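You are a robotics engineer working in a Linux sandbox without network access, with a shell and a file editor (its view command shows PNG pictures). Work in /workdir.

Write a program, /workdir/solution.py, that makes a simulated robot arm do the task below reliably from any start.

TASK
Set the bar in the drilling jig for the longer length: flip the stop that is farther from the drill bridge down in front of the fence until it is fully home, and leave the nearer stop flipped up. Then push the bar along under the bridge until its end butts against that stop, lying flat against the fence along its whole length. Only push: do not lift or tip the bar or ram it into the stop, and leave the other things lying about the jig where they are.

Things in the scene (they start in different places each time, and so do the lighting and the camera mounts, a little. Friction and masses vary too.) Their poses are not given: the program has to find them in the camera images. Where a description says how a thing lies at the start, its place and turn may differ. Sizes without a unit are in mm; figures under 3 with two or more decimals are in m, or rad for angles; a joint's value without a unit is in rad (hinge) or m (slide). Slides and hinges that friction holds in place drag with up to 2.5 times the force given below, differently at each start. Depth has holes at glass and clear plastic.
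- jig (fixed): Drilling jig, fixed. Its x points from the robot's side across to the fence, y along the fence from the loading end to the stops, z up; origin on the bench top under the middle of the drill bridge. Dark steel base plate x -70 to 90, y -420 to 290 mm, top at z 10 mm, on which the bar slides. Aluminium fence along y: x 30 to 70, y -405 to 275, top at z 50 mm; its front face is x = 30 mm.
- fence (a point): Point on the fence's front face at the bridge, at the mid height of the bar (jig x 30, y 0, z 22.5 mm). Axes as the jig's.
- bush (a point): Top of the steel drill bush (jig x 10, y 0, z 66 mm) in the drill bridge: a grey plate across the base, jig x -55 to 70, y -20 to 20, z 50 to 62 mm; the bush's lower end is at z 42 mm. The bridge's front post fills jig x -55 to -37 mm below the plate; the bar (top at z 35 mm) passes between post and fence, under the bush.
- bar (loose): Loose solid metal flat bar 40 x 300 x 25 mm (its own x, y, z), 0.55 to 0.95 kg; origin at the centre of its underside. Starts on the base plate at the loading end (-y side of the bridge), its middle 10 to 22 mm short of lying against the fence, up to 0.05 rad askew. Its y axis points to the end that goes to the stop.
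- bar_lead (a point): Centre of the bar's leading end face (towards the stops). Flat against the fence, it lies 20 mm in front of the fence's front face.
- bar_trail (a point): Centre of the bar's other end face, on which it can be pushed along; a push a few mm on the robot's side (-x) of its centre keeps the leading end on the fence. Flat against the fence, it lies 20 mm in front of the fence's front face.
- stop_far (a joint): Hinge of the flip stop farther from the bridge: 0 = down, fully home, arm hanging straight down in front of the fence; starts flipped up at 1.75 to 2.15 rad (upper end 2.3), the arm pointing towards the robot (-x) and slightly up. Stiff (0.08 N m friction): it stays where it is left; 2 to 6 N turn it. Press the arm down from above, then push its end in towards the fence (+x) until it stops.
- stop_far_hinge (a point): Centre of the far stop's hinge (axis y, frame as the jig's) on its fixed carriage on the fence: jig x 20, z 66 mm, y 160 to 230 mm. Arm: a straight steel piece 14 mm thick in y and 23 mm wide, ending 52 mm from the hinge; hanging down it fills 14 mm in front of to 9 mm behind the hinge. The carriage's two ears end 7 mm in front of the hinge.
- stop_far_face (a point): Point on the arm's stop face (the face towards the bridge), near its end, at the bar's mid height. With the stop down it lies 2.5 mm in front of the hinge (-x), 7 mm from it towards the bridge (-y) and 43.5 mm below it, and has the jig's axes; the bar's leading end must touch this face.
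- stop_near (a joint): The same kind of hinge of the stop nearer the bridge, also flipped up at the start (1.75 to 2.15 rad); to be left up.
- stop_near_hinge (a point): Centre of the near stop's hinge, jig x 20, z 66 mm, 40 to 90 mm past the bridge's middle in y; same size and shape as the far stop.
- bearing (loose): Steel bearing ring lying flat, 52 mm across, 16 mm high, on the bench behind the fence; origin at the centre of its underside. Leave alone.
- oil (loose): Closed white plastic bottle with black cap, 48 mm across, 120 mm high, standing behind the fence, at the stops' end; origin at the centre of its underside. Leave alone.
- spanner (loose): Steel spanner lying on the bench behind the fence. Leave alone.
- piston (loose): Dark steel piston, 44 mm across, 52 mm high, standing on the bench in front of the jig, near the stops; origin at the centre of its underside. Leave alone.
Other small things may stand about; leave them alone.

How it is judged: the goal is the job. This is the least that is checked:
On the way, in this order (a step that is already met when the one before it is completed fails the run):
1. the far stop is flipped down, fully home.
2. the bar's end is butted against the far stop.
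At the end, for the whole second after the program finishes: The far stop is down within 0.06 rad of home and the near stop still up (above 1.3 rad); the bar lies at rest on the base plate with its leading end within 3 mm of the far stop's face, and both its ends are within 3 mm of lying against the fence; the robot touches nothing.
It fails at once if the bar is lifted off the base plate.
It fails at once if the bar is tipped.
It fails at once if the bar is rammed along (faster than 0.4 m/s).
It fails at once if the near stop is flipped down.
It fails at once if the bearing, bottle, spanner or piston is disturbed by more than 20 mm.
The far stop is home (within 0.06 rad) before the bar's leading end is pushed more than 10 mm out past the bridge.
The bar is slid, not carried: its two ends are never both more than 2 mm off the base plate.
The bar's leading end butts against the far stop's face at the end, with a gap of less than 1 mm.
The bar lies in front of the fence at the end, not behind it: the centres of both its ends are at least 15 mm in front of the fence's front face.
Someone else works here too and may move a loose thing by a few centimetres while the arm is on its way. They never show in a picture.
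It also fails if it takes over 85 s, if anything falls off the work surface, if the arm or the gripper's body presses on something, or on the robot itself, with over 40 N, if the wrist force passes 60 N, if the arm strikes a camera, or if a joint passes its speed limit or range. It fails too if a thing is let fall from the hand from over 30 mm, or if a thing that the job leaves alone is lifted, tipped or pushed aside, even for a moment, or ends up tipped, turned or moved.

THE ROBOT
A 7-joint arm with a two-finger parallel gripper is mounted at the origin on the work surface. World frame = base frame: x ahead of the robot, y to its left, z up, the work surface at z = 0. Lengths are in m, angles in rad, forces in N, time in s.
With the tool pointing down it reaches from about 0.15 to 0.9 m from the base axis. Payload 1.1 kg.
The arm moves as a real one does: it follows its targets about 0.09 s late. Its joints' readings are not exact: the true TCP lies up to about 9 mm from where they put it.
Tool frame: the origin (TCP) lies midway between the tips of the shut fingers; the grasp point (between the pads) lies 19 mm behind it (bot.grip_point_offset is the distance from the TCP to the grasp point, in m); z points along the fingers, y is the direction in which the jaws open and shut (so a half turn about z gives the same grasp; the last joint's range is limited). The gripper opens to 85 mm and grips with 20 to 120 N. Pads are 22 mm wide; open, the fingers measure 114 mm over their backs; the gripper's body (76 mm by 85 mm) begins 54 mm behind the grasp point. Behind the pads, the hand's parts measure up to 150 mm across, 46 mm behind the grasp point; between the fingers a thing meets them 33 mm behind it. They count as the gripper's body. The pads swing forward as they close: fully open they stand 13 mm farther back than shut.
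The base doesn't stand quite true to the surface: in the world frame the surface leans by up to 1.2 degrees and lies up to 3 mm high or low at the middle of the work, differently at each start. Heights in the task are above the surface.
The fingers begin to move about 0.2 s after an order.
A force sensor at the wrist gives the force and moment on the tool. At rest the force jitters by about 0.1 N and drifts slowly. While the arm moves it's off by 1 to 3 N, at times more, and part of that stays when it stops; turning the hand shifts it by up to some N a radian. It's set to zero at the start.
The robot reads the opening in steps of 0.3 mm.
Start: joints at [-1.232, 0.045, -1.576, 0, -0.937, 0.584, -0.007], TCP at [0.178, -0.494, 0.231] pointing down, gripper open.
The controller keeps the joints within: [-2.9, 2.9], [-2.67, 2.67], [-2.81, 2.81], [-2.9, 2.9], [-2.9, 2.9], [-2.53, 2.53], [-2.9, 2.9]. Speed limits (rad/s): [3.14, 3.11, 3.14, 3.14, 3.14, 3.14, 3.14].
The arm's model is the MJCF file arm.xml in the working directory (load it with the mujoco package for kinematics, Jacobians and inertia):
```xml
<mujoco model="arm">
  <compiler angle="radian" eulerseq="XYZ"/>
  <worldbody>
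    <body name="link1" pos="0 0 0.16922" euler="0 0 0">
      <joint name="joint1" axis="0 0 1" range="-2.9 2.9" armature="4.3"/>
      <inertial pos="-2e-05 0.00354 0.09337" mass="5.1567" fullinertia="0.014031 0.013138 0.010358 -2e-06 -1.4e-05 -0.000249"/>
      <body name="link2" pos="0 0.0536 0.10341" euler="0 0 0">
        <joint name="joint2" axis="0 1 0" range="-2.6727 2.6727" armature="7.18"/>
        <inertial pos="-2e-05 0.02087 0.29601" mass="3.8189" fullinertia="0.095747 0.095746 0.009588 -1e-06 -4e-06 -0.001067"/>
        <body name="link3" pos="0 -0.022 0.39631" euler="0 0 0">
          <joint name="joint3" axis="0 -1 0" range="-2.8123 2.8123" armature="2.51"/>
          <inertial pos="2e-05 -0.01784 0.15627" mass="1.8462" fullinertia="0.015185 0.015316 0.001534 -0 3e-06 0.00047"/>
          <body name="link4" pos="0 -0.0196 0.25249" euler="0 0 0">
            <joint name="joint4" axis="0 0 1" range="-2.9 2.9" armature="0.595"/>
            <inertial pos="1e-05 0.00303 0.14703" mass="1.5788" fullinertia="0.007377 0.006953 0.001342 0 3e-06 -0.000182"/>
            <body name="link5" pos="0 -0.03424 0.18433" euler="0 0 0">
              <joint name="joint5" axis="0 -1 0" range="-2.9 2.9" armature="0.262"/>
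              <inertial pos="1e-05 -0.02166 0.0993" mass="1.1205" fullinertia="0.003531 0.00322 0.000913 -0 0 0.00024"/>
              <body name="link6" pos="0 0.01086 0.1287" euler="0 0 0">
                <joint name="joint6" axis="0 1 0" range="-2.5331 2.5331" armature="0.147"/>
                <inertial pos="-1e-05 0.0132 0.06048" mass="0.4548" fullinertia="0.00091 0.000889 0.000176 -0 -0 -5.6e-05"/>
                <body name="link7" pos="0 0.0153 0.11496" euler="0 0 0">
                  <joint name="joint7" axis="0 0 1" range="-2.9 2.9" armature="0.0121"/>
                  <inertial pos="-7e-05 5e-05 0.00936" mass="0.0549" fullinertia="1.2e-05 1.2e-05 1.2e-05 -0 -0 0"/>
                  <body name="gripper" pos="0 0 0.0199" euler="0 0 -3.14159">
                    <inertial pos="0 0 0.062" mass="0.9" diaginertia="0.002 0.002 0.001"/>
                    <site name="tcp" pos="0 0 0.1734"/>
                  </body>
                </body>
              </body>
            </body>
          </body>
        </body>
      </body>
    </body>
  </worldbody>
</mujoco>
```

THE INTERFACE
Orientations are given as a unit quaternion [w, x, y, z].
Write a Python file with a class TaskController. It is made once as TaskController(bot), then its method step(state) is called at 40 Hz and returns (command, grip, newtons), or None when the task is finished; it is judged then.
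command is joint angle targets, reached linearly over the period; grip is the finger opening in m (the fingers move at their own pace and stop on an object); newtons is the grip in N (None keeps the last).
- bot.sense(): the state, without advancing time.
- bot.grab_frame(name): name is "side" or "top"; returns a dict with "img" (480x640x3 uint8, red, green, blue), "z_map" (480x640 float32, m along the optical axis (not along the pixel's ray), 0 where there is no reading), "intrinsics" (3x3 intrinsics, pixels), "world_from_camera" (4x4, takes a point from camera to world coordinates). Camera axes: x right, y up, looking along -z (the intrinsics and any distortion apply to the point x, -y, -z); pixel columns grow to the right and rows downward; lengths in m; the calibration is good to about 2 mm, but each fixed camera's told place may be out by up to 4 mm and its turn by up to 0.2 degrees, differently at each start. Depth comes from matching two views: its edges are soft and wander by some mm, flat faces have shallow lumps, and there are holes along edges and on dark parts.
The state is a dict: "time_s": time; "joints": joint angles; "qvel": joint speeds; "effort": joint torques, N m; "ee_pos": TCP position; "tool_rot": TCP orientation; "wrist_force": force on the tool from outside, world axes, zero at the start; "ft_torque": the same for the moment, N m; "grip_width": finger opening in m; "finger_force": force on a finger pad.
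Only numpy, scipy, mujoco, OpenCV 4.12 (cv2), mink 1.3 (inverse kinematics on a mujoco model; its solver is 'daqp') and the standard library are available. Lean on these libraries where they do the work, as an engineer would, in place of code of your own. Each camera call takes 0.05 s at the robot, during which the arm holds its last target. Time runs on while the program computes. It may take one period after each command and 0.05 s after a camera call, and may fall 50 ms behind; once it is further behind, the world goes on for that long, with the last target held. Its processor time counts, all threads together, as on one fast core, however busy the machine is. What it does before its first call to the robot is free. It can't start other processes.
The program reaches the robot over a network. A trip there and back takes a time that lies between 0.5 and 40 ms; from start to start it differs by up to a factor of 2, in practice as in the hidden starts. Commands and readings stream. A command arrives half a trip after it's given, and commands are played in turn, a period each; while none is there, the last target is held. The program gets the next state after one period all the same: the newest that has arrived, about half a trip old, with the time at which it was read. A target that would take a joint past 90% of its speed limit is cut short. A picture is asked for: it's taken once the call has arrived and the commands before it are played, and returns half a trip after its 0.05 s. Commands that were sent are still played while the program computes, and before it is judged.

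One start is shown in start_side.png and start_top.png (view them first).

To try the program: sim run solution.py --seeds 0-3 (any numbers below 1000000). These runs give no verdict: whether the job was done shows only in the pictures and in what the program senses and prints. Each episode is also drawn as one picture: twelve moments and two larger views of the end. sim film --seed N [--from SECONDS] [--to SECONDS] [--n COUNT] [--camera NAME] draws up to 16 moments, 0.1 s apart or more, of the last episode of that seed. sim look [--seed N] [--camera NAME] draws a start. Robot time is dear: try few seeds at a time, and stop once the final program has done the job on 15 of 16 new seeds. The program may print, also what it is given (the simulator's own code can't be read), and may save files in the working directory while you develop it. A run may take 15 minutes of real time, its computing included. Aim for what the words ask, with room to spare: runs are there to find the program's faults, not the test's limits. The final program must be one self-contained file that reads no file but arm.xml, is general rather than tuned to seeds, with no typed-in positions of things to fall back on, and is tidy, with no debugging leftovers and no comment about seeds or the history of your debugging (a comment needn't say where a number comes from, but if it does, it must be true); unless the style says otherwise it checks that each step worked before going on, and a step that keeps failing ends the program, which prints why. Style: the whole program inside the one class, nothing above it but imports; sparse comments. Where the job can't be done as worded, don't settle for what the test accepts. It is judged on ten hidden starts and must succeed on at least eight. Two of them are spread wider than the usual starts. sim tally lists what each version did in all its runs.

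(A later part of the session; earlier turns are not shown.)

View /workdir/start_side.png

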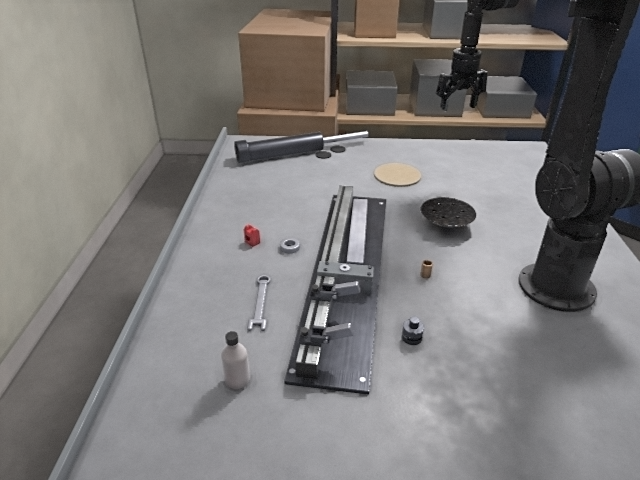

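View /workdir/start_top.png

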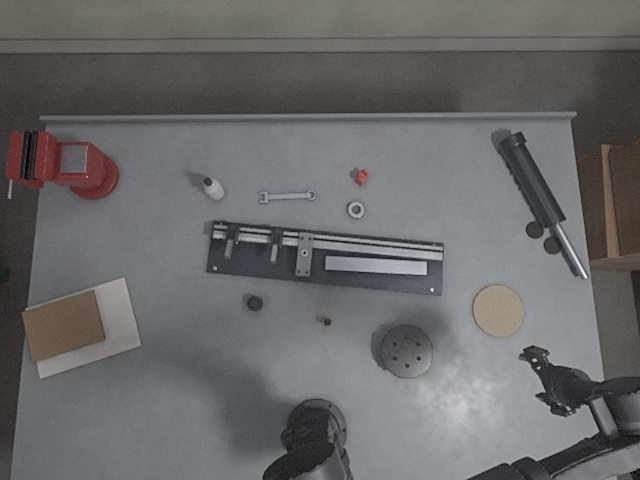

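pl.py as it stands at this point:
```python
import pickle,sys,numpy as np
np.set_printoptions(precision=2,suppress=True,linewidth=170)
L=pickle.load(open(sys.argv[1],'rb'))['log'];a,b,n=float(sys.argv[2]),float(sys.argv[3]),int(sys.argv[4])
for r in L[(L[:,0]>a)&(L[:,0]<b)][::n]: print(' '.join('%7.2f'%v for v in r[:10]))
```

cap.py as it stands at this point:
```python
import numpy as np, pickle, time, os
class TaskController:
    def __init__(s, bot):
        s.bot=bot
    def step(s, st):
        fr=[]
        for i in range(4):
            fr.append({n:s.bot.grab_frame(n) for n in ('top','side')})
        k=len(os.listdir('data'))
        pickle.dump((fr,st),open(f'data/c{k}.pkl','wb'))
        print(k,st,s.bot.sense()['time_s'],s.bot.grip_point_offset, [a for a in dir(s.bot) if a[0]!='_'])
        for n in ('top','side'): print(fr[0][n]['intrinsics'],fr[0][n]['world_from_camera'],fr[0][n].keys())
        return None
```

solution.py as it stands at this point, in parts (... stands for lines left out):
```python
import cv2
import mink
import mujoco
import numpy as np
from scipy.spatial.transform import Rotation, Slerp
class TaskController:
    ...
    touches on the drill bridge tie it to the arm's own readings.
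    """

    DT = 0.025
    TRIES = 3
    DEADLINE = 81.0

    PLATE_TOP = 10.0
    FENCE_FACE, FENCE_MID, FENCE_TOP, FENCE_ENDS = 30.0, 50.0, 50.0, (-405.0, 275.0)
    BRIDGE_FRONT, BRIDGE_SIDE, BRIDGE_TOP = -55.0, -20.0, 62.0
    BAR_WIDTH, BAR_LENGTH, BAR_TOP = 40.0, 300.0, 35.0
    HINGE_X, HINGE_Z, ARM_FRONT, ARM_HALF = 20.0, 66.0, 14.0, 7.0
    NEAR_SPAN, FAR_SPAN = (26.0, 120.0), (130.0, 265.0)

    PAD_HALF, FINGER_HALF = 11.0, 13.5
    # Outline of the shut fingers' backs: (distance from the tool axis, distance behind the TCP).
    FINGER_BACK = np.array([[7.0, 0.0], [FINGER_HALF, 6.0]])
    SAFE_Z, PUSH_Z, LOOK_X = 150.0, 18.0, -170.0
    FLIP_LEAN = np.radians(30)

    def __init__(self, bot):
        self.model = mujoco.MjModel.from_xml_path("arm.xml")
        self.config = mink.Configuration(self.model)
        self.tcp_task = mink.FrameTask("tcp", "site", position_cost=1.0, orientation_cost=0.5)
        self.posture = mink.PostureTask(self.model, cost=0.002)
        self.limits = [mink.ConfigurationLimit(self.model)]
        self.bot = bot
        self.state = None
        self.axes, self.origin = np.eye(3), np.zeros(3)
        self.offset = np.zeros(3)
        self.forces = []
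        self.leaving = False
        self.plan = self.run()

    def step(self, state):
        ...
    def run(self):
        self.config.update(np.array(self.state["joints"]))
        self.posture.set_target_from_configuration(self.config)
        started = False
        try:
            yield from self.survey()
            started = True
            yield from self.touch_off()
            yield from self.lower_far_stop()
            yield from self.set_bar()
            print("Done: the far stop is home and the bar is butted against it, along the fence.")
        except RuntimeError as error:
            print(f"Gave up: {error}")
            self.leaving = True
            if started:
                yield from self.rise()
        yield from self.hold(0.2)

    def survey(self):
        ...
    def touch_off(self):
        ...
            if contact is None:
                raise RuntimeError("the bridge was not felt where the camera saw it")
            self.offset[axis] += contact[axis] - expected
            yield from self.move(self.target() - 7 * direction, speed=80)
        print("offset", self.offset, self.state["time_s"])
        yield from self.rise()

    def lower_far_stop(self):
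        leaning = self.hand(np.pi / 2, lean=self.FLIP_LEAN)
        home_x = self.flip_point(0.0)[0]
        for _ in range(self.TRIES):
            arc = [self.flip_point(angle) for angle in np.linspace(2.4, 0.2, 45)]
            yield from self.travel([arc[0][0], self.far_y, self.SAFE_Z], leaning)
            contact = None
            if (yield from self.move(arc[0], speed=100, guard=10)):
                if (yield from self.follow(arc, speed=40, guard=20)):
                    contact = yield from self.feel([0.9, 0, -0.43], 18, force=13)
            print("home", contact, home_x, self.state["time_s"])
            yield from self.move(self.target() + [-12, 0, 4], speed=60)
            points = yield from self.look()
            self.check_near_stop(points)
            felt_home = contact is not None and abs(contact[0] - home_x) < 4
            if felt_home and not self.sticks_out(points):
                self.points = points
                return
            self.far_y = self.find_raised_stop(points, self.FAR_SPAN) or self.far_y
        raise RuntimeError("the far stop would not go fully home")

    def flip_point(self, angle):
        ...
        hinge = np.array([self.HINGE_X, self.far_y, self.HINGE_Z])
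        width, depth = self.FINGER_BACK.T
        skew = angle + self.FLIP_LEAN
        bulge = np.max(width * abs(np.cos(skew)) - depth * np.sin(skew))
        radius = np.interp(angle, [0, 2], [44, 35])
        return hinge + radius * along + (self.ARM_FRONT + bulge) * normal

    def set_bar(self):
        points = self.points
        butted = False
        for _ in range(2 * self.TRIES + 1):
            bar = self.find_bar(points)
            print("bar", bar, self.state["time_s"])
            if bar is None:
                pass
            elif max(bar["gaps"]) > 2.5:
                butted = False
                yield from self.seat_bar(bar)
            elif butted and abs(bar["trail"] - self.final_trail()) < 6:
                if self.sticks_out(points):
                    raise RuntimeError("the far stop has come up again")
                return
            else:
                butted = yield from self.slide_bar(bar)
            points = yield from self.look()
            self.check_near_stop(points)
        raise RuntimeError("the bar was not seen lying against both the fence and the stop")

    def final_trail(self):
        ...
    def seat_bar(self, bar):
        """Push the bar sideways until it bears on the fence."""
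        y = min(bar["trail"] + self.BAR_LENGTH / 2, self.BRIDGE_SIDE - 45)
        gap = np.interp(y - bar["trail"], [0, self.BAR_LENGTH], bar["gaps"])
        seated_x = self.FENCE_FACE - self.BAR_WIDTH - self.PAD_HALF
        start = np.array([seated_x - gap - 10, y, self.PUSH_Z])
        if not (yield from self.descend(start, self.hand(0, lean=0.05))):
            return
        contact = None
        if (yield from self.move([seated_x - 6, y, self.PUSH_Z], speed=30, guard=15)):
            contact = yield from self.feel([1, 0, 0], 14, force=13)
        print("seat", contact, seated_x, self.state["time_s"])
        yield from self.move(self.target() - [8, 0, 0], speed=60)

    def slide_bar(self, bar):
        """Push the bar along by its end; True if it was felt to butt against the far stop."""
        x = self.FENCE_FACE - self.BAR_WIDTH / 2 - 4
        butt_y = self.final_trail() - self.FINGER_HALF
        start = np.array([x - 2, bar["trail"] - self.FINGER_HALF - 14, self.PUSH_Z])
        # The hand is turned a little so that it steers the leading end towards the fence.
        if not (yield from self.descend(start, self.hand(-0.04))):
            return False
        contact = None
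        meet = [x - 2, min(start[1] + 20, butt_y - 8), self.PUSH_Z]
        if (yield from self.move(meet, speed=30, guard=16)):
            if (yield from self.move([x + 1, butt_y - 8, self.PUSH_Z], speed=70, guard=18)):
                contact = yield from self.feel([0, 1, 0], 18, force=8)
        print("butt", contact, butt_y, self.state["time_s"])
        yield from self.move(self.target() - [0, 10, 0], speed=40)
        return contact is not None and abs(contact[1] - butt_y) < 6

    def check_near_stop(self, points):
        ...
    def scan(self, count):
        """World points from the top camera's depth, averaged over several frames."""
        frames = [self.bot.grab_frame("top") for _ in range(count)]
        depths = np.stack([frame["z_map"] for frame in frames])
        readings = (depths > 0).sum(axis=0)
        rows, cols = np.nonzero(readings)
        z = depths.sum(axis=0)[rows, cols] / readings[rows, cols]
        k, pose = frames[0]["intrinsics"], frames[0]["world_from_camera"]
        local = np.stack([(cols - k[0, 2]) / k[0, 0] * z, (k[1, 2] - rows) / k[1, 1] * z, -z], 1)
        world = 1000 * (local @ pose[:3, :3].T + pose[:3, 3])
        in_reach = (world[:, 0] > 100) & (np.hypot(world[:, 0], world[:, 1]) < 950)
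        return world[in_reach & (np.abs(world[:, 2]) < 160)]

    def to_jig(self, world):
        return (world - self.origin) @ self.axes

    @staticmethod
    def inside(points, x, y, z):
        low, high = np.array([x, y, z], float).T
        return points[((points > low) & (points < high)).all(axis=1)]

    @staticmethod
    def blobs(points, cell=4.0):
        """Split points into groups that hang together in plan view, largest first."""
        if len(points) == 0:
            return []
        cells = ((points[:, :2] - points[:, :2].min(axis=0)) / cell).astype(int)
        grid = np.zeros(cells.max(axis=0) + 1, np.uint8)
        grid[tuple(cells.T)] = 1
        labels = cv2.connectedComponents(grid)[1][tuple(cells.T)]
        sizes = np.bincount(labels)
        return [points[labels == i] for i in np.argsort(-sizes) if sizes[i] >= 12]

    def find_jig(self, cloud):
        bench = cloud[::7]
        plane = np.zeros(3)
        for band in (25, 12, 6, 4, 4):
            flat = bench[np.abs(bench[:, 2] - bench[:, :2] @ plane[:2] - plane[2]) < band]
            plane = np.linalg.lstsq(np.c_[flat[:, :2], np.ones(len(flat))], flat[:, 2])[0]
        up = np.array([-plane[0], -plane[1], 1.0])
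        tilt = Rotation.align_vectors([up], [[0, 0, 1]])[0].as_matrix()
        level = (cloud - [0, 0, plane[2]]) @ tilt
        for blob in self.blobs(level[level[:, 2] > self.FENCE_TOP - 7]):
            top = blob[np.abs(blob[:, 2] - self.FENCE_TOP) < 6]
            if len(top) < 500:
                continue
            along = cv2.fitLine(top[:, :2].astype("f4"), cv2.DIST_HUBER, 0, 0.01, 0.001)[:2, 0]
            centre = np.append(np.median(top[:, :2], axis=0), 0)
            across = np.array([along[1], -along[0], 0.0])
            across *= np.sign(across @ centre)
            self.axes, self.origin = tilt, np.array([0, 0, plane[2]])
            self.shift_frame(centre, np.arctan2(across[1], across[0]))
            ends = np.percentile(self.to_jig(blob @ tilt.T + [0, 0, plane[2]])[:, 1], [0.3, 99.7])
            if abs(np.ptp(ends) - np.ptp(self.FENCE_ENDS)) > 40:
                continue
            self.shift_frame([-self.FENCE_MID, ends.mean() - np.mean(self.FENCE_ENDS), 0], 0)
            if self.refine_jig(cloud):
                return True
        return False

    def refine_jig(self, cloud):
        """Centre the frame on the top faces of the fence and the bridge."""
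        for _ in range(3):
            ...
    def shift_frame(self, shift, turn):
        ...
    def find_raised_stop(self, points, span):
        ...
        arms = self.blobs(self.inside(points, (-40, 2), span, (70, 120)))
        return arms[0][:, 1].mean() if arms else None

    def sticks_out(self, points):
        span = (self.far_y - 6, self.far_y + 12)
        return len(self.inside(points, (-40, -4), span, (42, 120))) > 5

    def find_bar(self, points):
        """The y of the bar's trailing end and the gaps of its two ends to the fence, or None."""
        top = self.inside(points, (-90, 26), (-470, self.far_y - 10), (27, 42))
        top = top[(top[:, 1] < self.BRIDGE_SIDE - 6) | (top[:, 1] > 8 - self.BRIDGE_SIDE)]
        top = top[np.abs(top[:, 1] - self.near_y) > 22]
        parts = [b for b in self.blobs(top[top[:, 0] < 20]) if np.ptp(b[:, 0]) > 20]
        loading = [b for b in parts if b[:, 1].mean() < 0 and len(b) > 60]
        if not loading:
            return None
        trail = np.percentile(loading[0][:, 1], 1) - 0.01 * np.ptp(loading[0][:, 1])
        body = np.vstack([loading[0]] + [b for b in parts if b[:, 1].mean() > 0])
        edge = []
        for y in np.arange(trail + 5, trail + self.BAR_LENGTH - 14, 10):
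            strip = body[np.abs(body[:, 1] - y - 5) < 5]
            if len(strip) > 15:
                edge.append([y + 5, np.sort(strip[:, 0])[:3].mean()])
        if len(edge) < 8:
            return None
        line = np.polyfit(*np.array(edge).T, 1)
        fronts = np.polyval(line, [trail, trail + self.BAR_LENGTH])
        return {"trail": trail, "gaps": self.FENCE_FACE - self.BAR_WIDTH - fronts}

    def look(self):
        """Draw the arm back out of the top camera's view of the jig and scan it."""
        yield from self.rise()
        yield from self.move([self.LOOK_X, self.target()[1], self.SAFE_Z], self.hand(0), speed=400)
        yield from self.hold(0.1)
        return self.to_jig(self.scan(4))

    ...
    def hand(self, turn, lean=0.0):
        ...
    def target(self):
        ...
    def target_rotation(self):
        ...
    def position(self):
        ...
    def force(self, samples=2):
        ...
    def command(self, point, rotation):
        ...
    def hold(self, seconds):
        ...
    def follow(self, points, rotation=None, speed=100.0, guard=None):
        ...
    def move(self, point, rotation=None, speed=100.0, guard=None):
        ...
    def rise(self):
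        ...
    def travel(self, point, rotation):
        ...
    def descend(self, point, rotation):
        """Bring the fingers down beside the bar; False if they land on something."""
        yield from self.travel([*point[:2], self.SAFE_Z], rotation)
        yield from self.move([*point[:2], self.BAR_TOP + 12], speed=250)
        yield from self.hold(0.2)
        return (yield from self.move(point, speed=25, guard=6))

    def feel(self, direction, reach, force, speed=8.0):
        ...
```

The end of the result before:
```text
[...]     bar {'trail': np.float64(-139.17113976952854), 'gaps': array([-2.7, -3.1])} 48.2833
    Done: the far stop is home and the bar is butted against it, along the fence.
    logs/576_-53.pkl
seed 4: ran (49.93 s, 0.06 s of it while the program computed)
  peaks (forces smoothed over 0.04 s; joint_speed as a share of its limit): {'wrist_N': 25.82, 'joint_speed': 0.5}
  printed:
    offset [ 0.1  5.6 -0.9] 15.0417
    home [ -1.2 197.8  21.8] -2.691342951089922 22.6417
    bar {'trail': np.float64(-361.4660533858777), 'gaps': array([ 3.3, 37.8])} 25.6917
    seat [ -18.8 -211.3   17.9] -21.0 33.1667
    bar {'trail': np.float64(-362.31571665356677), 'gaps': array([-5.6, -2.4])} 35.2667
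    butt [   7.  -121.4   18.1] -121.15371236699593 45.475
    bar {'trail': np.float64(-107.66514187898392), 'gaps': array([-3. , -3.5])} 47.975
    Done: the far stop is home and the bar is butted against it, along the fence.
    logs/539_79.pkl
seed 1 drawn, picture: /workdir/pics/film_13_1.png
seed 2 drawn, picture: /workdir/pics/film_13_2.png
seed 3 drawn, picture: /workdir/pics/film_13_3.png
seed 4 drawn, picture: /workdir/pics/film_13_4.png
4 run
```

```bash
cd /workdir; cat > chk.py <<'E'
import pickle,sys,numpy as np,cv2
np.set_printoptions(precision=1,suppress=True,linewidth=170)
def ortho(fs,d,X,Y,Z):
    f=fs[0];img=np.mean([g['img'] for g in fs],0).astype('f4')[...,::-1]
    w=(np.stack(np.broadcast_arrays(X,Y,Z),-1)@d['axes'].T+d['origin'])/1000;M=f['world_from_camera'];l=(w-M[:3,3])@M[:3,:3];K=f['intrinsics']
    return cv2.remap(img,(K[0,2]+K[0,0]*l[...,0]/-l[...,2]).astype('f4'),(K[1,2]+K[1,1]*l[...,1]/l[...,2]).astype('f4'),cv2.INTER_CUBIC)
rows=[]
for n in sys.argv[1:]:
    d=pickle.load(open(n,'rb'));far=d['far']
    X,Y=np.meshgrid(np.arange(80,-70,-.5),np.arange(280,-170,-.5),indexing='ij')
    a=ortho(d['fr'],d,X,Y,35.)
    Z,X=np.meshgrid(np.arange(120,-30,-.5),np.arange(90,-70,-.5),indexing='ij')
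    b=ortho(d['side'],d,X,far+7,Z)
    rows.append((255*(np.clip(np.hstack([a,b]),0,255)/255)**.7).astype('u1'))
cv2.imwrite('pics/t.png',np.vstack(rows))
E
python chk.py logs/532_23.pkl logs/503_45.pkl logs/576_-53.pkl logs/539_79.pkl; python pl.py logs/532_23.pkl 17 23 5; echo; python pl.py logs/532_23.pkl 28.5 33.2 5;echo; python pl.py logs/532_23.pkl 37 45.3 5
cat > edge.py <<'E'
import pickle,sys,numpy as np
from solution import TaskController as T
for n in sys.argv[1:]:
    d=pickle.load(open(n,'rb'));print(n)
    for c in d['clouds'][2:]:
        P=(c-d['origin'])@d['axes']
        for nm,x,z in (('bar',(-25,5),(17,28)),('fence',(20,40),(22,38))):
            o=[]
            for y in range(-360,220,50):
                p=T.inside(P,x,(y,y+50),z);o.append('%6.1f'%np.median(p[:,0]) if len(p)>5 else '     -')
            print('%6s'%nm,''.join(o))
E
python edge.py logs/532_23.pkl logs/503_45.pkl logs/576_-53.pkl logs/539_79.pkl
```

View /workdir/pics/t.png

```text
  17.02   14.35  160.34  149.66   15.45  163.61  150.00   -0.29    1.18   -0.05
  17.14   15.35  162.23  149.88   15.46  163.61  149.39   -0.61    1.21   -0.32
  17.27   15.70  162.80  149.75   15.46  163.61  143.41   -0.61    0.66   -0.32
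  17.39   16.28  164.33  147.13   15.46  163.61  132.04   -0.64    0.21   -0.41
  17.52   15.80  164.61  135.62   15.45  163.61  120.15    0.17    1.44   -0.28
  17.64   15.09  163.86  121.61   15.45  163.61  111.38   -1.36    1.16   -0.65
  17.77   14.62  163.49  111.22   15.45  163.61  109.31   -1.20    1.11   -0.56
  17.89   14.84  163.50  108.51   15.10  163.61  109.21   -0.35    1.33    0.03
  18.02   15.17  163.68  108.67   12.05  163.61  108.40   -0.42    1.22    0.21
  18.14   12.36  163.65  106.52    7.44  163.61  106.69   -0.19    1.11   -0.30
  18.27    8.03  163.90  105.52    3.03  163.61  104.40   -0.17    1.16    0.15
  18.39    3.92  164.14  104.40   -1.07  163.61  101.60    0.18    0.90   -0.23
  18.52   -0.26  164.06  101.99   -4.94  163.61   98.48   -0.77    1.30    0.45
  18.64   -4.15  163.87   99.00   -8.51  163.61   95.02    1.47    0.64    0.71
  18.77   -8.03  163.57   95.71  -11.74  163.61   91.25    1.21    2.10    1.05
  18.89  -11.46  163.46   91.78  -14.72  163.61   87.27    1.05    0.97    1.63
  19.02  -14.54  163.42   87.66  -17.18  163.61   82.96    1.05    0.92    1.21
  19.14  -17.03  163.45   83.61  -19.11  163.61   78.38    0.85    0.08    0.90
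  19.27  -18.63  163.58   80.35  -20.47  163.61   73.60    1.05   -0.06    1.12
  19.39  -19.78  163.63   76.15  -21.25  163.61   68.70    0.82   -0.83    1.53
  19.52  -20.81  163.70   70.35  -21.44  163.61   63.73    0.30    0.69    1.73
  19.64  -21.23  163.76   64.67  -21.05  163.61   58.78   -0.62    0.18    2.30
  19.77  -21.05  163.75   59.35  -20.73  163.61   53.82    0.43    0.37    1.85
  19.89  -20.60  163.72   54.34  -19.87  163.61   48.93   -0.01    1.26    2.59
  20.02  -19.93  163.78   49.40  -18.42  163.61   44.17   -0.66    0.78    2.38
  20.14  -18.98  164.06   44.35  -16.45  163.61   39.62   -1.07    0.52    3.01
  20.27  -17.51  164.59   39.45  -13.94  163.61   35.33   -0.33    1.16    2.44
  20.39  -15.81  164.35   34.27  -10.98  163.61   31.35   -1.24    1.24    2.78
  20.52  -14.46  163.14   28.76   -8.73  163.61   28.33   -1.79    1.89    2.39
  20.64  -11.40  162.98   26.14   -8.30  163.61   27.76   -2.62    2.64    0.95
  20.77  -10.45  162.94   25.65   -8.30  163.61   27.76   -3.72    2.98   -0.63
  20.89  -10.38  162.95   25.71   -8.30  163.61   27.76   -4.84    2.88   -2.06
  21.02  -10.26  162.96   25.82   -7.57  163.61   27.42   -5.16    2.04   -2.49
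  21.14   -9.02  162.75   26.54   -6.67  163.61   26.99   -5.63    1.23   -3.52
  21.27   -7.69  162.79   26.43   -5.77  163.61   26.56   -5.27    0.75   -3.89
  21.39   -6.53  162.88   26.08   -4.87  163.61   26.13   -5.70   -0.02   -3.70
  21.52   -5.44  162.98   25.77   -3.97  163.61   25.70   -5.75   -0.21   -3.94
  21.64   -4.58  163.00   25.32   -3.07  163.61   25.27   -5.65   -0.13   -3.26
  21.77   -3.76  163.00   24.86   -2.17  163.61   24.84   -6.18   -0.09   -3.25
  21.89   -2.93  162.99   24.38   -1.27  163.61   24.41   -6.32   -0.09   -3.57
  22.02   -2.07  162.98   23.92   -0.37  163.61   23.98   -6.16    0.34   -3.91
  22.14   -1.22  162.97   23.47    0.53  163.61   23.55   -7.34    0.74   -2.49
  22.27   -0.74  162.93   23.15    0.97  163.61   23.33  -20.49    0.85   10.79
  22.39   -0.53  162.92   23.03   -2.36  163.61   24.44  -27.18    0.84   17.17
  22.52   -1.06  162.88   23.58   -8.58  163.61   26.52  -10.69    1.90   -5.45
  22.64   -1.64  164.72   28.83  -10.90  163.61   27.29   -0.86    0.07    0.91
  22.77   -5.52  164.89   30.47  -10.91  163.60   28.25   -0.92    1.06    0.55
  22.89   -7.88  164.01   29.84  -10.91  163.60   39.33   -0.04    1.31   -0.71

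  28.52  -50.50 -206.04   46.16  -50.64 -206.03   43.30    0.66    0.44    0.64
  28.64  -49.29 -206.76   45.61  -50.64 -206.03   40.22    0.42   -0.19    0.39
  28.77  -49.82 -206.52   42.02  -50.64 -206.03   37.13    0.62    0.85    0.97
  28.89  -50.40 -206.25   38.00  -50.64 -206.03   34.05    0.40    0.51    0.54
  29.02  -50.55 -206.11   34.51  -50.64 -206.03   30.96    0.70    0.58    0.00
  29.14  -50.56 -206.01   31.28  -50.64 -206.03   27.88    0.49    0.68    0.04
  29.27  -50.60 -206.02   28.14  -50.64 -206.03   24.79    0.08    0.50   -0.26
  29.39  -50.63 -206.04   25.04  -50.64 -206.03   21.71    0.38    1.00    0.22
  29.52  -50.65 -206.07   21.94  -50.64 -206.03   18.91    0.47    0.84   -0.33
  29.64  -50.75 -206.05   19.06  -50.64 -206.03   18.01    0.63    0.67   -0.20
  29.77  -50.81 -205.86   17.81  -50.30 -206.03   18.01    0.14    0.77   -0.03
  29.89  -50.72 -205.90   17.71  -47.68 -206.03   18.01    0.48    0.55    0.37
  30.02  -50.74 -205.86   16.02  -43.99 -206.03   18.01    0.18    0.80   -0.25
  30.14  -46.09 -206.66   16.33  -40.30 -206.03   18.01    0.39    0.68    0.06
  30.27  -41.87 -206.25   17.05  -36.60 -206.03   18.01   -0.83    0.39   -0.91
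  30.39  -38.09 -205.70   17.10  -32.91 -206.03   18.00   -0.97    1.13   -1.53
  30.52  -33.75 -205.63   17.46  -29.26 -206.03   18.00   -1.31    0.24   -1.54
  30.64  -29.69 -205.65   17.76  -27.15 -206.03   18.00   -0.98    0.79   -0.82
  30.77  -27.01 -205.72   17.88  -27.00 -206.03   18.00   -1.40    0.87   -1.54
  30.89  -26.75 -205.70   17.91  -27.00 -206.03   18.00   -0.88    0.74   -1.11
  31.02  -26.76 -205.70   17.90  -26.80 -206.03   18.01   -0.93    0.69   -1.25
  31.14  -26.74 -205.71   17.93  -25.80 -206.03   18.01   -1.22    0.68   -1.70
  31.27  -25.98 -205.73   18.09  -24.80 -206.03   18.01   -0.82    0.83   -1.24
  31.39  -24.87 -205.71   18.09  -23.80 -206.03   18.01   -1.31    0.75   -0.91
  31.52  -23.88 -205.83   18.06  -22.80 -206.03   18.01   -1.22    0.91   -0.61
  31.64  -22.85 -205.93   18.05  -21.80 -206.03   18.01   -1.11    0.76   -0.90
  31.77  -21.92 -206.05   18.04  -20.80 -206.03   18.01   -1.40    0.33   -0.73
  31.89  -20.87 -206.12   18.05  -19.80 -206.03   18.01   -1.40    0.50   -0.84
  32.02  -19.88 -206.12   18.04  -18.80 -206.03   18.01   -1.68    0.44   -0.78
  32.14  -19.61 -206.10   17.98  -17.80 -206.03   18.01   -4.61    0.08    1.82
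  32.27  -19.56 -206.10   17.96  -16.80 -206.03   18.01   -8.21    0.23    5.07
  32.39  -19.52 -206.10   17.96  -15.80 -206.03   18.01  -10.87    0.32    7.55
  32.52  -19.50 -206.09   17.96  -14.80 -206.03   18.01  -13.68    0.32   10.10
  32.64  -19.49 -206.08   17.97  -16.20 -206.03   18.01  -15.57    0.13   12.02
  32.77  -19.51 -206.08   17.98  -21.84 -206.03   18.01  -14.35   -0.11   11.60
  32.89  -19.79 -206.29   17.91  -22.61 -206.03   18.11   -0.26    1.50    0.63
  33.02  -20.47 -206.27   17.91  -22.61 -206.03   22.38   -0.16    0.74    0.34
  33.14  -19.94 -206.66   21.08  -22.61 -206.03   40.71    0.48    0.57   -0.42

  37.02    2.55 -382.03   50.66    3.99 -383.26   47.10   -0.56    0.69   -0.16
  37.15    3.31 -382.62   45.89    3.99 -383.26   47.00    0.72    0.78   -0.16
  37.27    3.54 -383.03   45.92    3.99 -383.26   47.00    0.25    0.80    0.15
  37.40    3.57 -383.06   45.92    3.99 -383.25   46.46    0.48    0.79    0.22
  37.52    3.82 -383.25   45.92    3.99 -383.25   43.92    0.49    0.82   -0.02
  37.65    4.57 -383.84   45.89    3.99 -383.25   40.83    0.62    0.77    0.33
  37.77    5.10 -384.22   43.50    3.99 -383.25   37.75    0.72    0.68   -0.32
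  37.90    4.41 -383.63   39.09    3.99 -383.25   34.66    0.26    0.69    0.40
  38.02    4.12 -383.37   35.26    3.99 -383.25   31.58   -0.17    0.42    0.31
  38.15    4.07 -383.29   31.95    3.99 -383.25   28.49    0.25    1.05    0.33
  38.27    4.06 -383.25   28.80    3.99 -383.25   25.41    1.20    0.45    0.10
  38.40    4.02 -383.26   25.67    3.99 -383.26   22.32    0.28    0.71    0.21
  38.52    3.94 -383.35   22.57    3.99 -383.26   19.36    0.58    0.66    0.40
  38.65    3.90 -383.31   19.56    3.99 -383.26   18.04    0.71    1.13   -0.04
  38.77    3.77 -383.19   17.85    3.99 -383.10   18.01    0.42    0.90    0.35
  38.90    3.86 -383.26   17.77    3.99 -380.98   18.01    0.23    0.58    0.16
  39.02    2.86 -382.39   16.27    3.99 -377.33   18.01   -0.19    1.03    0.33
  39.15    2.16 -378.81   14.58    3.99 -373.62   18.00   -0.11    0.51   -0.14
  39.27    3.48 -375.00   16.04    3.99 -369.92   18.00   -0.03    0.83    0.22
  39.40    4.11 -370.96   17.38    3.99 -366.23   18.00   -0.34    1.39    0.04
  39.52    4.15 -367.23   17.74    3.99 -363.60   18.00    0.11   -0.52   -1.56
  39.65    3.96 -364.09   17.81    3.99 -363.24   18.01    0.73   -0.48   -1.35
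  39.77    3.99 -363.43   17.96    4.02 -361.46   18.01    0.08   -0.73   -1.11
  39.90    4.07 -362.33   17.94    4.12 -354.54   18.01   -0.16   -2.00   -1.14
  40.02    3.99 -355.99   17.94    4.25 -345.85   18.01    0.28   -2.09   -1.53
  40.15    3.93 -346.65   17.97    4.38 -337.15   18.01   -0.22    0.19   -1.78
  40.27    3.97 -337.74   17.98    4.52 -328.45   18.01    0.35   -0.77   -0.91
  40.40    3.93 -329.19   17.96    4.65 -319.75   18.01   -0.79   -1.49   -0.62
  40.52    3.89 -320.66   17.95    4.78 -311.05   18.01   -1.45   -1.12   -1.73
  40.65    4.08 -312.16   18.00    4.91 -302.35   18.01   -2.23   -2.14   -1.28
  40.77    4.43 -303.33   18.05    5.04 -293.65   18.01   -1.80   -0.69    0.17
  40.90    4.74 -294.49   18.07    5.18 -284.95   18.01   -2.30   -0.74    0.37
  41.02    4.95 -285.72   18.06    5.31 -276.25   18.01   -1.87   -0.77    0.37
  41.15    5.15 -276.96   18.04    5.44 -267.55   18.01   -1.92   -1.58    0.40
  41.27    5.32 -268.22   18.03    5.57 -258.85   18.00   -1.63   -1.72    0.42
  41.40    5.49 -259.49   18.01    5.70 -250.15   18.00   -3.08   -1.58    1.16
  41.52    5.64 -250.77   18.00    5.84 -241.45   18.00   -2.40   -2.24    1.05
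  41.65    5.78 -242.05   17.99    5.97 -232.75   18.00   -2.45   -1.25   -1.04
  41.77    5.92 -233.34   17.98    6.10 -224.05   18.00   -2.35   -1.12   -0.06
  41.90    6.06 -224.64   17.98    6.23 -215.35   18.00   -1.96   -1.58    0.14
  42.02    6.19 -215.94   17.98    6.36 -206.65   18.00   -2.28   -1.40   -0.02
  42.15    6.32 -207.24   17.98    6.50 -197.95   18.00   -2.28   -1.69    0.52
  42.27    6.45 -198.54   17.98    6.63 -189.25   18.00   -1.20   -1.78    0.85
  42.40    6.59 -189.85   17.99    6.76 -180.55   18.00   -2.24   -2.15    0.25
  42.52    6.71 -181.15   17.99    6.89 -171.92   18.00   -1.43   -1.23    0.32
  42.65    6.86 -172.52   17.99    6.98 -165.93   18.00   -2.16   -1.34   -0.23
  42.77    7.24 -165.88   18.07    7.00 -164.89   18.00   -1.17   -0.84   -0.43
  42.90    7.30 -164.40   18.09    7.00 -164.89   18.00   -1.29   -1.20   -0.53
  43.02    7.30 -164.40   18.09    7.00 -164.89   18.00   -1.64   -1.26   -0.32
  43.15    7.30 -164.40   18.09    6.99 -164.09   18.01   -1.50   -1.18   -0.38
  43.27    7.27 -164.38   18.02    6.99 -163.09   18.01   -1.39   -1.81    0.71
  43.40    7.24 -163.60   18.07    6.99 -162.09   18.01   -1.31   -1.74    0.01
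  43.52    7.24 -162.36   18.06    6.99 -161.09   18.01   -1.01   -1.09    0.17
  43.65    7.23 -161.19   18.05    6.99 -160.09   18.01   -0.58   -1.64    0.36
  43.77    7.21 -160.10   18.06    6.99 -159.09   18.01   -0.58   -1.33    0.24
  43.90    7.20 -159.07   18.05    6.99 -158.09   18.01   -0.50   -1.71   -0.02
  44.02    7.19 -158.06   18.05    6.99 -157.09   18.01   -0.27   -1.27    0.38
  44.15    7.21 -157.82   18.08    6.99 -156.09   18.01   -1.28   -6.61   -0.56
  44.27    7.21 -157.73   18.11    6.99 -155.09   18.01   -1.55   -9.05   -1.26
  44.40    7.21 -157.66   18.13    6.99 -155.76   18.01   -1.30  -10.93   -1.96
  44.52    7.21 -157.67   18.14    6.99 -159.20   18.01   -1.21  -10.69   -2.01
  44.65    6.95 -158.23   18.14    6.99 -163.39   18.01    0.84    0.23   -0.26
  44.77    6.54 -160.64   18.51    6.99 -165.05   18.01    0.43    0.71   -0.41
  44.90    6.80 -163.69   18.86    6.99 -165.10   18.31    0.42    0.31    0.23
  45.02    6.75 -164.48   18.67    6.99 -165.10   24.69    0.47    0.62   -0.19
  45.15    5.63 -164.35   21.12    6.99 -165.10   46.34    0.25    0.87   -0.62
  45.27    4.43 -163.91   39.76    6.99 -165.10   80.36    0.80    2.32   -0.57
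logs/532_23.pkl
   bar   -7.6  -8.6  -7.2  -7.2  -9.3  -9.4  -5.9  -8.2 -14.1     -     -     -
 fence   25.2  25.3  25.0  24.1  25.5  26.2  30.1  31.6  30.0  31.9  28.3  33.0
   bar      -     -     -     -  -9.4  -9.1  -9.5  -8.6 -10.4  -8.1  -7.3     -
 fence   31.4  31.6  31.1  30.4  25.5  25.6  24.5  25.2  23.7  24.8  23.2  32.8
logs/503_45.pkl
   bar   -8.6  -9.8  -8.2  -8.3  -7.0 -10.0     -  -9.4 -12.9 -17.3     -     -
 fence   24.5  24.9  25.1  25.1  25.1  24.7  33.0  31.9  31.6  28.8  28.8  27.1
   bar      -     -     -     -     -  -8.5  -6.7  -8.3  -8.9  -9.9  -9.1  -6.5
 fence   31.5  31.5  31.5  32.4  31.6  24.3  25.3  25.7  24.7  24.4  23.9  27.7
logs/576_-53.pkl
   bar   -7.8  -6.8  -7.5  -6.8  -7.9  -9.9 -10.8 -14.6 -13.8     -     -     -
 fence   24.7  24.9  24.7  24.6  24.7  27.3  31.3  30.4  27.3  31.9  25.6  30.0
   bar      -     -     -     -  -8.1  -9.6  -7.9  -9.2  -9.9  -8.1  -8.1     -
 fence   29.1  32.5  30.9  31.6  27.5  24.4  24.7  24.7  24.3  24.3  23.0  30.5
logs/539_79.pkl
   bar   -6.4  -6.6  -7.6  -7.4  -8.3  -8.9 -12.6 -10.5 -15.5     -     -     -
 fence   25.3  26.0  25.7  25.5  25.8  25.6  31.2  32.2  25.1  31.4  33.1  27.4
   bar      -     -     -     -     -  -8.6  -8.5 -11.4 -11.4  -7.6  -8.6     -
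 fence   31.8  32.9  32.4  33.2  32.5  25.3  25.4  26.4     -  25.4  25.6  25.9
```

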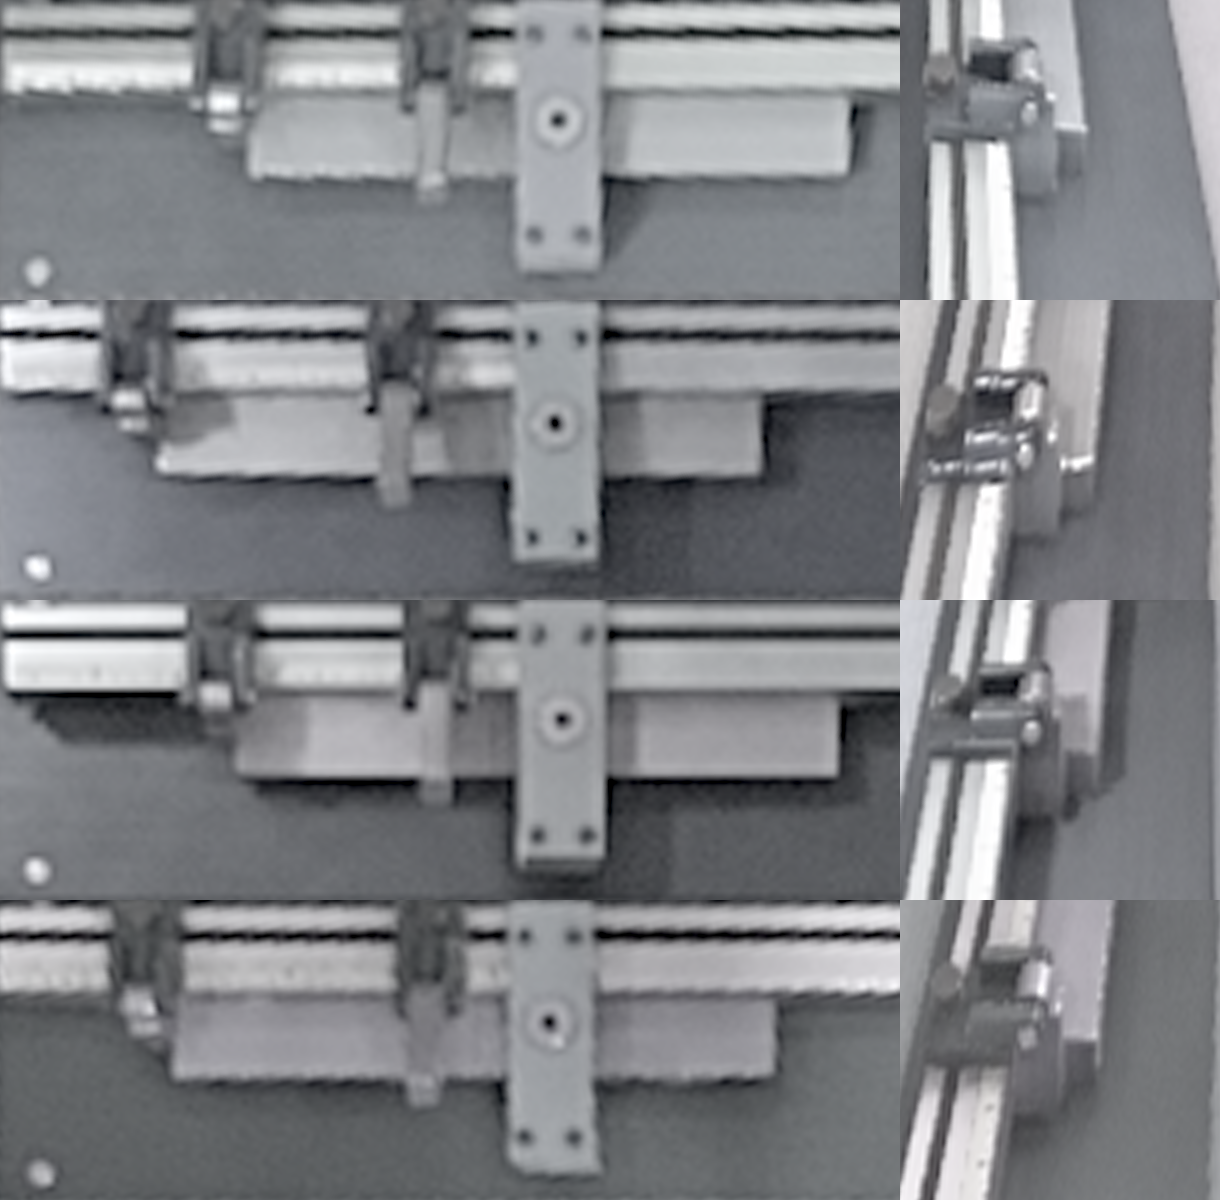

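```bash
cd /workdir; python - <<'E'
import re
s=open('solution.py').read()
def rep(a,b):
    global s
    assert s.count(a)==1,a
    s=s.replace(a,b)
s=re.sub(r' *print\("(offset|home|bar|seat|butt|guard)".*\n','',s)
rep("    PLATE_TOP = 10.0\n","")
rep("SAFE_Z, PUSH_Z, LOOK_X = 150.0, 18.0, -170.0","SAFE_Z, PUSH_Z = 150.0, 20.0")
rep("        self.forces = []\n","        self.camera = self.far_y = self.near_y = None\n        self.forces = []\n")
rep('''            yield from self.lower_far_stop()
            yield from self.set_bar()
            print("Done: the far stop is home and the bar is butted against it, along the fence.")
''','''            points = yield from self.lower_far_stop()
            bar = yield from self.set_bar(points)
            print(f"Done: far stop home, bar butted. Seen gaps to the fence "
                  f"{bar['gaps'].round(1)} mm, to the stop "
                  f"{self.final_trail() - bar['trail']:.1f} mm.")
''')
rep('''    def lower_far_stop(self):
''','''    def lower_far_stop(self):
        """Swing the stop's arm down until it is felt to be home; returns the scan taken after."""
''')
rep('''            contact = None
            if (yield from self.move(arc[0], speed=100, guard=10)):
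                if (yield from self.follow(arc, speed=40, guard=20)):
                    contact = yield from self.feel([0.9, 0, -0.43], 18, force=13)
''','''            yield from self.move(arc[0], speed=100)
            if (yield from self.follow(arc, speed=35, guard=16)):
                contact = yield from self.feel([0.9, 0, -0.43], 18, force=10, speed=6)
            else:
                contact = self.position()
''')
rep("abs(contact[0] - home_x) < 4","contact[0] > home_x - 2")
rep('''                self.points = points
                return
''','''                return points
''')
rep('''    def set_bar(self):
        points = self.points
''','''    def set_bar(self, points):
        """Push and look in turn until the bar is seen in place after being felt to butt."""
''')
rep('''            if bar is None:
                pass
''','''            if bar is None:
                yield from self.hold(0.3)
''')
rep('''come up again")
                return
''','''come up again")
                return bar
''')
rep('''        contact = None
        if (yield from self.move([seated_x - 6, y, self.PUSH_Z], speed=30, guard=15)):
            contact = yield from self.feel([1, 0, 0], 14, force=13)
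''','''        if (yield from self.move([seated_x - 4, y, self.PUSH_Z], speed=30, guard=12)):
            yield from self.feel([1, 0, 0], 14, force=10)
''')
rep("seated_x - gap - 10","seated_x - gap - 12")
rep('''            return False
        contact = None
        meet''','''            return False
        now = self.find_bar(self.to_jig(self.scan(2)))
        if now is not None and max(now["gaps"]) > 8:
            return False
        contact = None
        meet''')
rep("speed=30, guard=16)","speed=30, guard=14)")
rep("speed=70, guard=18","speed=55, guard=14")
rep("self.move(point, speed=25, guard=6)","self.move(point, speed=18, guard=5)")
rep('''        local = np.stack(''','''        self.camera = 1000 * pose[:3, 3]
        local = np.stack(''')
a=s.index("    def find_bar");b=s.index("    def look")
s=s[:a]+'''    @staticmethod
    def front_edge(top, start, end):
        """Line x(y) through the edge nearest the robot of a top face, or None."""
        edge = []
        for y in np.arange(start + 10, end - 9, 10):
            strip = top[np.abs(top[:, 1] - y) < 5]
            if len(strip) > 20:
                edge.append([y, np.sort(strip[:, 0])[:3].mean()])
        if len(edge) < 8:
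            return None
        y, x = np.array(edge).T
        miss = np.abs(np.polyval(np.polyfit(y, x, 1), y) - x)
        good = miss <= 3 * np.median(miss) + 0.5
        return np.polyfit(y[good], x[good], 1)

    def find_bar(self, points):
        """The y of the bar's trailing end and the gaps of its two ends to the fence, or None."""
        y = points[:, 1]
        points = points[(np.abs(y) > 28) & (np.abs(y - self.near_y) > 22)
                        & (np.abs(y - self.far_y) > 18)]
        heights = (self.BAR_TOP - 8, self.BAR_TOP + 7)
        parts = self.blobs(self.inside(points, (-80, 20), (-470, 0), heights))
        if not parts or len(parts[0]) < 60:
            return None
        trail = np.percentile(parts[0][:, 1], 1) - 0.01 * np.ptp(parts[0][:, 1])
        ends = np.array([trail, trail + self.BAR_LENGTH])
        beyond = self.inside(points, (-45, 20), (0, self.far_y), heights)
        bar = self.front_edge(np.vstack([parts[0], beyond]), *ends)
        # Both edges are measured the same way, so that the depth's soft edges cancel.
        top = self.inside(points, (20, 60), self.FENCE_ENDS,
                          (self.FENCE_TOP - 8, self.FENCE_TOP + 7))
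        fence = self.front_edge(top, *self.FENCE_ENDS)
        if bar is None or fence is None:
            return None
        return {"trail": trail, "gaps": np.polyval(fence - bar, ends) - self.BAR_WIDTH}

'''+s[b:]
rep('''        yield from self.move([self.LOOK_X, self.target()[1], self.SAFE_Z], self.hand(0), speed=400)
''','''        x = min(self.to_jig(self.camera)[0] - 30, -190)
        yield from self.travel([x, self.target()[1], self.SAFE_Z], self.hand(0))
''')
open('solution.py','w').write(s)
t=open('tail.txt').read()
t=t.replace("    def step(s, st):","""    def feel(s,*a,**k):
        r=yield from super().feel(*a,**k); print('feel',a[0],r,'%.1f'%s.state['time_s'],'far %.1f'%s.far_y); return r
    def follow(s,*a,**k):
        r=yield from super().follow(*a,**k)
        if not r: print('GUARD',s.position(),s.force())
        return r
    def find_bar(s,p):
        r=super().find_bar(p); print('bar',r); return r
    def step(s, st):""")
open('tail.txt','w').write(t)
E
cat > edge.py <<'E'
import pickle,sys,numpy as np,cv2
from solution import TaskController as T
np.set_printoptions(precision=1,suppress=True)
rows=[]
for n in sys.argv[1:]:
    d=pickle.load(open(n,'rb'));c=T(None);c.far_y,c.near_y=d['far'],d['near'];H=[]
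    print(n,[(lambda b:b and (round(float(b['trail'])),b['gaps']))(c.find_bar((k-d['origin'])@d['axes'])) for k in d['clouds']])
    for k in (d['clouds'][0],d['clouds'][-1]):
        P=T.inside((k-d['origin'])@d['axes'],(-260,260),(-480,400),(-20,160));h=np.zeros((131,221));np.maximum.at(h,(((260-P[:,0])/4).astype(int),((400-P[:,1])/4).astype(int)),P[:,2]);H.append(np.clip(h*6,0,255))
    rows.append(cv2.resize(np.dstack([H[0],H[1],H[1]]).astype('u1'),None,fx=2,fy=2))
while len(rows)%4: rows.append(rows[0]*0)
cv2.imwrite('pics/m.png',np.vstack([np.hstack(rows[i:i+4]) for i in range(0,len(rows),4)]))
E
python edge.py logs/532_23.pkl logs/503_45.pkl logs/576_-53.pkl logs/539_79.pkl
```

```text
logs/532_23.pkl [(-356, array([26.4, 19.3])), (-356, array([26. , 19.1])), (-356, array([-2.3,  0.6])), (-144, array([ 0.8, -1.1]))]
logs/503_45.pkl [(-363, array([15.1, 18.3])), (-364, array([14.9, 18.7])), (-364, array([-1.4, -0.2])), (-101, array([-1.1, -1.5]))]
logs/576_-53.pkl [(-368, array([26.9, 14.5])), (-368, array([27.2, 14.3])), (-365, array([-2.6,  0.1])), (-139, array([-0.1, -1. ]))]
logs/539_79.pkl [(-362, array([ 7.1, 41.2])), (-361, array([ 6.6, 41. ])), (-362, array([-2.7,  0.5])), (-108, array([-0.4, -1.2]))]
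```

```bash
cd /workdir; python - <<'E'
s=open('solution.py').read()
a='max(bar["gaps"]) > 2.5:'
assert a in s
s=s.replace(a,'max(bar["gaps"]) > (2.0 if butted else 4.0):')
open('solution.py','w').write(s)
E
rm logs/*; cat solution.py tail.txt > dev.py; sim run dev.py --seeds 5-8; python edge.py logs/*.pkl
cat > inj.txt <<'E'

_B2 = TaskController
class TaskController(_B2):
    n=0
    def seat_bar(s,bar):
        s.n+=1
        if s.n==1: bar=dict(bar,gaps=bar['gaps']-25); print('INJECT: bar 25 mm nearer the robot than seen')
        yield from super().seat_bar(bar)
E
cat dev.py inj.txt > dev2.py; sim run dev2.py --seeds 9
```

View /workdir/pics/m.png

```text
seed 5: ran (54.1 s, 0.07 s of it while the program computed)
  peaks (forces smoothed over 0.04 s; joint_speed as a share of its limit): {'wrist_N': 22.8, 'joint_speed': 0.49}
  printed:
    feel [-0. -0. -1.] [-30.  -11.9  58.4] 6.8 far 229.4
    feel [0. 1. 0.] [-30.4 -27.   53.7] 10.8 far 229.4
    feel [1. 0. 0.] [-66.5 -11.9  54. ] 14.9 far 229.4
    feel [0.9, 0, -0.43] [ -1.1 228.6  22.1] 23.5 far 229.4
    bar {'trail': np.float64(-355.1850546491193), 'gaps': array([10.8, 10.8])}
    feel [1, 0, 0] [ -19.4 -204.9   20.1] 33.9 far 229.4
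    bar {'trail': np.float64(-352.7631253485242), 'gaps': array([-0.7, -0.9])}
    bar {'trail': np.float64(-351.0387886503459), 'gaps': array([-2.9, -0.1])}
    feel [0, 1, 0] [  7.  -89.8  20. ] 49.1 far 229.4
    bar {'trail': np.float64(-75.63464739825706), 'gaps': array([ 1.2, -0.8])}
    Done: far stop home, bar butted. Seen gaps to the fence [ 1.2 -0.8] mm, to the stop -1.9 mm.
    logs/606_19.pkl
seed 6: ran (52.58 s, 0.05 s of it while the program computed)
  peaks (forces smoothed over 0.04 s; joint_speed as a share of its limit): {'wrist_N': 25.85, 'joint_speed': 0.49}
  printed:
    feel [-0. -0. -1.] [-30.  -12.1  55.1] 7.2 far 168.0
    feel [0. 1. 0.] [-30.  -25.1  54. ] 11.5 far 168.0
    feel [1. 0. 0.] [-65.6 -12.   53.9] 15.7 far 168.0
    feel [0.9, 0, -0.43] [ -0.3 166.3  19.8] 24.6 far 168.0
    bar {'trail': np.float64(-356.93266882148885), 'gaps': array([17.4,  6.8])}
    feel [1, 0, 0] [ -20.  -206.7   20. ] 34.7 far 168.0
    bar {'trail': np.float64(-354.2696958259472), 'gaps': array([-1. , -1.4])}
    bar {'trail': np.float64(-343.86506676133905), 'gaps': array([-0.4, -1.1])}
    feel [0, 1, 0] [   7.  -150.7   20.1] 48.1 far 168.0
    bar {'trail': np.float64(-134.4865104191527), 'gaps': array([-1.1, -0.6])}
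    Done: far stop home, bar butted. Seen gaps to the fence [-1.1 -0.6] mm, to the stop -4.5 mm.
    logs/480_-20.pkl
seed 7: ran (9.62 s, 0.07 s of it while the program computed)
  peaks (forces smoothed over 0.04 s; joint_speed as a share of its limit): {'wrist_N': 12.7, 'joint_speed': 0.32}
  printed:
    feel [-0. -0. -1.] [-30.  -12.   59.9] 6.7 far 188.9
    GUARD [-30.  -34.1  70.2] [-0.2  0.6 -0.1]
    Gave up: the hand met something on its way round the bridge
    logs/489_-47.pkl
seed 8: ran (53.12 s, 0.12 s of it while the program computed)
  peaks (forces smoothed over 0.04 s; joint_speed as a share of its limit): {'wrist_N': 22.26, 'joint_speed': 0.5}
  printed:
    feel [-0. -0. -1.] [-30.  -12.   55.3] 7.3 far 194.6
    feel [0. 1. 0.] [-30.  -24.7  54. ] 11.7 far 194.6
    feel [1. 0. 0.] [-67.9 -12.   54. ] 15.6 far 194.6
    feel [0.9, 0, -0.43] [ -0.2 194.1  20.4] 24.5 far 194.6
    bar {'trail': np.float64(-333.5210812600784), 'gaps': array([36.4,  9.5])}
    feel [1, 0, 0] [ -20.  -183.3   19.9] 34.9 far 194.6
    bar {'trail': np.float64(-331.92402305642196), 'gaps': array([-1.5, -1.5])}
    bar {'trail': np.float64(-323.0417781852358), 'gaps': array([-2.1, -2.2])}
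    feel [0, 1, 0] [   7.3 -126.    20.2] 48.4 far 194.6
    bar {'trail': np.float64(-110.48030515932987), 'gaps': array([-2. , -1.2])}
    Done: far stop home, bar butted. Seen gaps to the fence [-2.  -1.2] mm, to the stop -1.9 mm.
    logs/532_182.pkl
seed 5 drawn, picture: /workdir/pics/film_17_5.png
seed 6 drawn, picture: /workdir/pics/film_17_6.png
seed 7 drawn, picture: /workdir/pics/film_17_7.png
seed 8 drawn, picture: /workdir/pics/film_17_8.png
4 run
logs/480_-20.pkl [(-357, array([17. ,  6.1])), (-357, array([17.4,  6.8])), (-354, array([-1. , -1.4])), (-344, array([-0.4, -1.1])), (-134, array([-1.1, -0.6]))]
logs/489_-47.pkl [(-369, array([12.3, 19.7]))]
logs/532_182.pkl [(-333, array([36.9,  7.9])), (-334, array([36.4,  9.5])), (-332, array([-1.5, -1.5])), (-323, array([-2.1, -2.2])), (-110, array([-2. , -1.2]))]
logs/606_19.pkl [(-355, array([11.4, 10.3])), (-355, array([10.8, 10.8])), (-353, array([-0.7, -0.9])), (-351, array([-2.9, -0.1])), (-76, array([ 1.2, -0.8]))]
seed 9: ran (55.03 s)
  peaks (forces smoothed over 0.04 s; joint_speed as a share of its limit): {'wrist_N': 27.64, 'joint_speed': 0.5}
  printed:
    feel [-0. -0. -1.] [-30.  -11.9  60.6] 6.5 far 190.0
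    feel [0. 1. 0.] [-29.9 -29.7  54. ] 10.2 far 190.0
    feel [1. 0. 0.] [-73.8 -12.   53.8] 13.3 far 190.0
    feel [0.9, 0, -0.43] [ -0.3 189.7  23.4] 21.8 far 190.0
    bar {'trail': np.float64(-334.60639025588716), 'gaps': array([20.6, 42.2])}
    INJECT: bar 25 mm nearer the robot than seen
    GUARD [ -39.3 -184.7   34.7] [-4.5  1.2 20.5]
    bar {'trail': np.float64(-333.8333339970178), 'gaps': array([20.3, 42.1])}
    feel [1, 0, 0] [ -19.6 -183.8   19.9] 37.2 far 190.0
    bar {'trail': np.float64(-336.65882757438595), 'gaps': array([-0.7, -1.1])}
    bar {'trail': np.float64(-317.79940444162787), 'gaps': array([-0.7, -0.1])}
    feel [0, 1, 0] [   7.  -128.7   20. ] 50.5 far 190.0
    bar {'trail': np.float64(-116.70937759558852), 'gaps': array([-0.2, -0.6])}
    Done: far stop home, bar butted. Seen gaps to the fence [-0.2 -0.6] mm, to the stop -0.3 mm.
    logs/454_134.pkl
seed 9 drawn, picture: /workdir/pics/film_18_9.png
1 run
```

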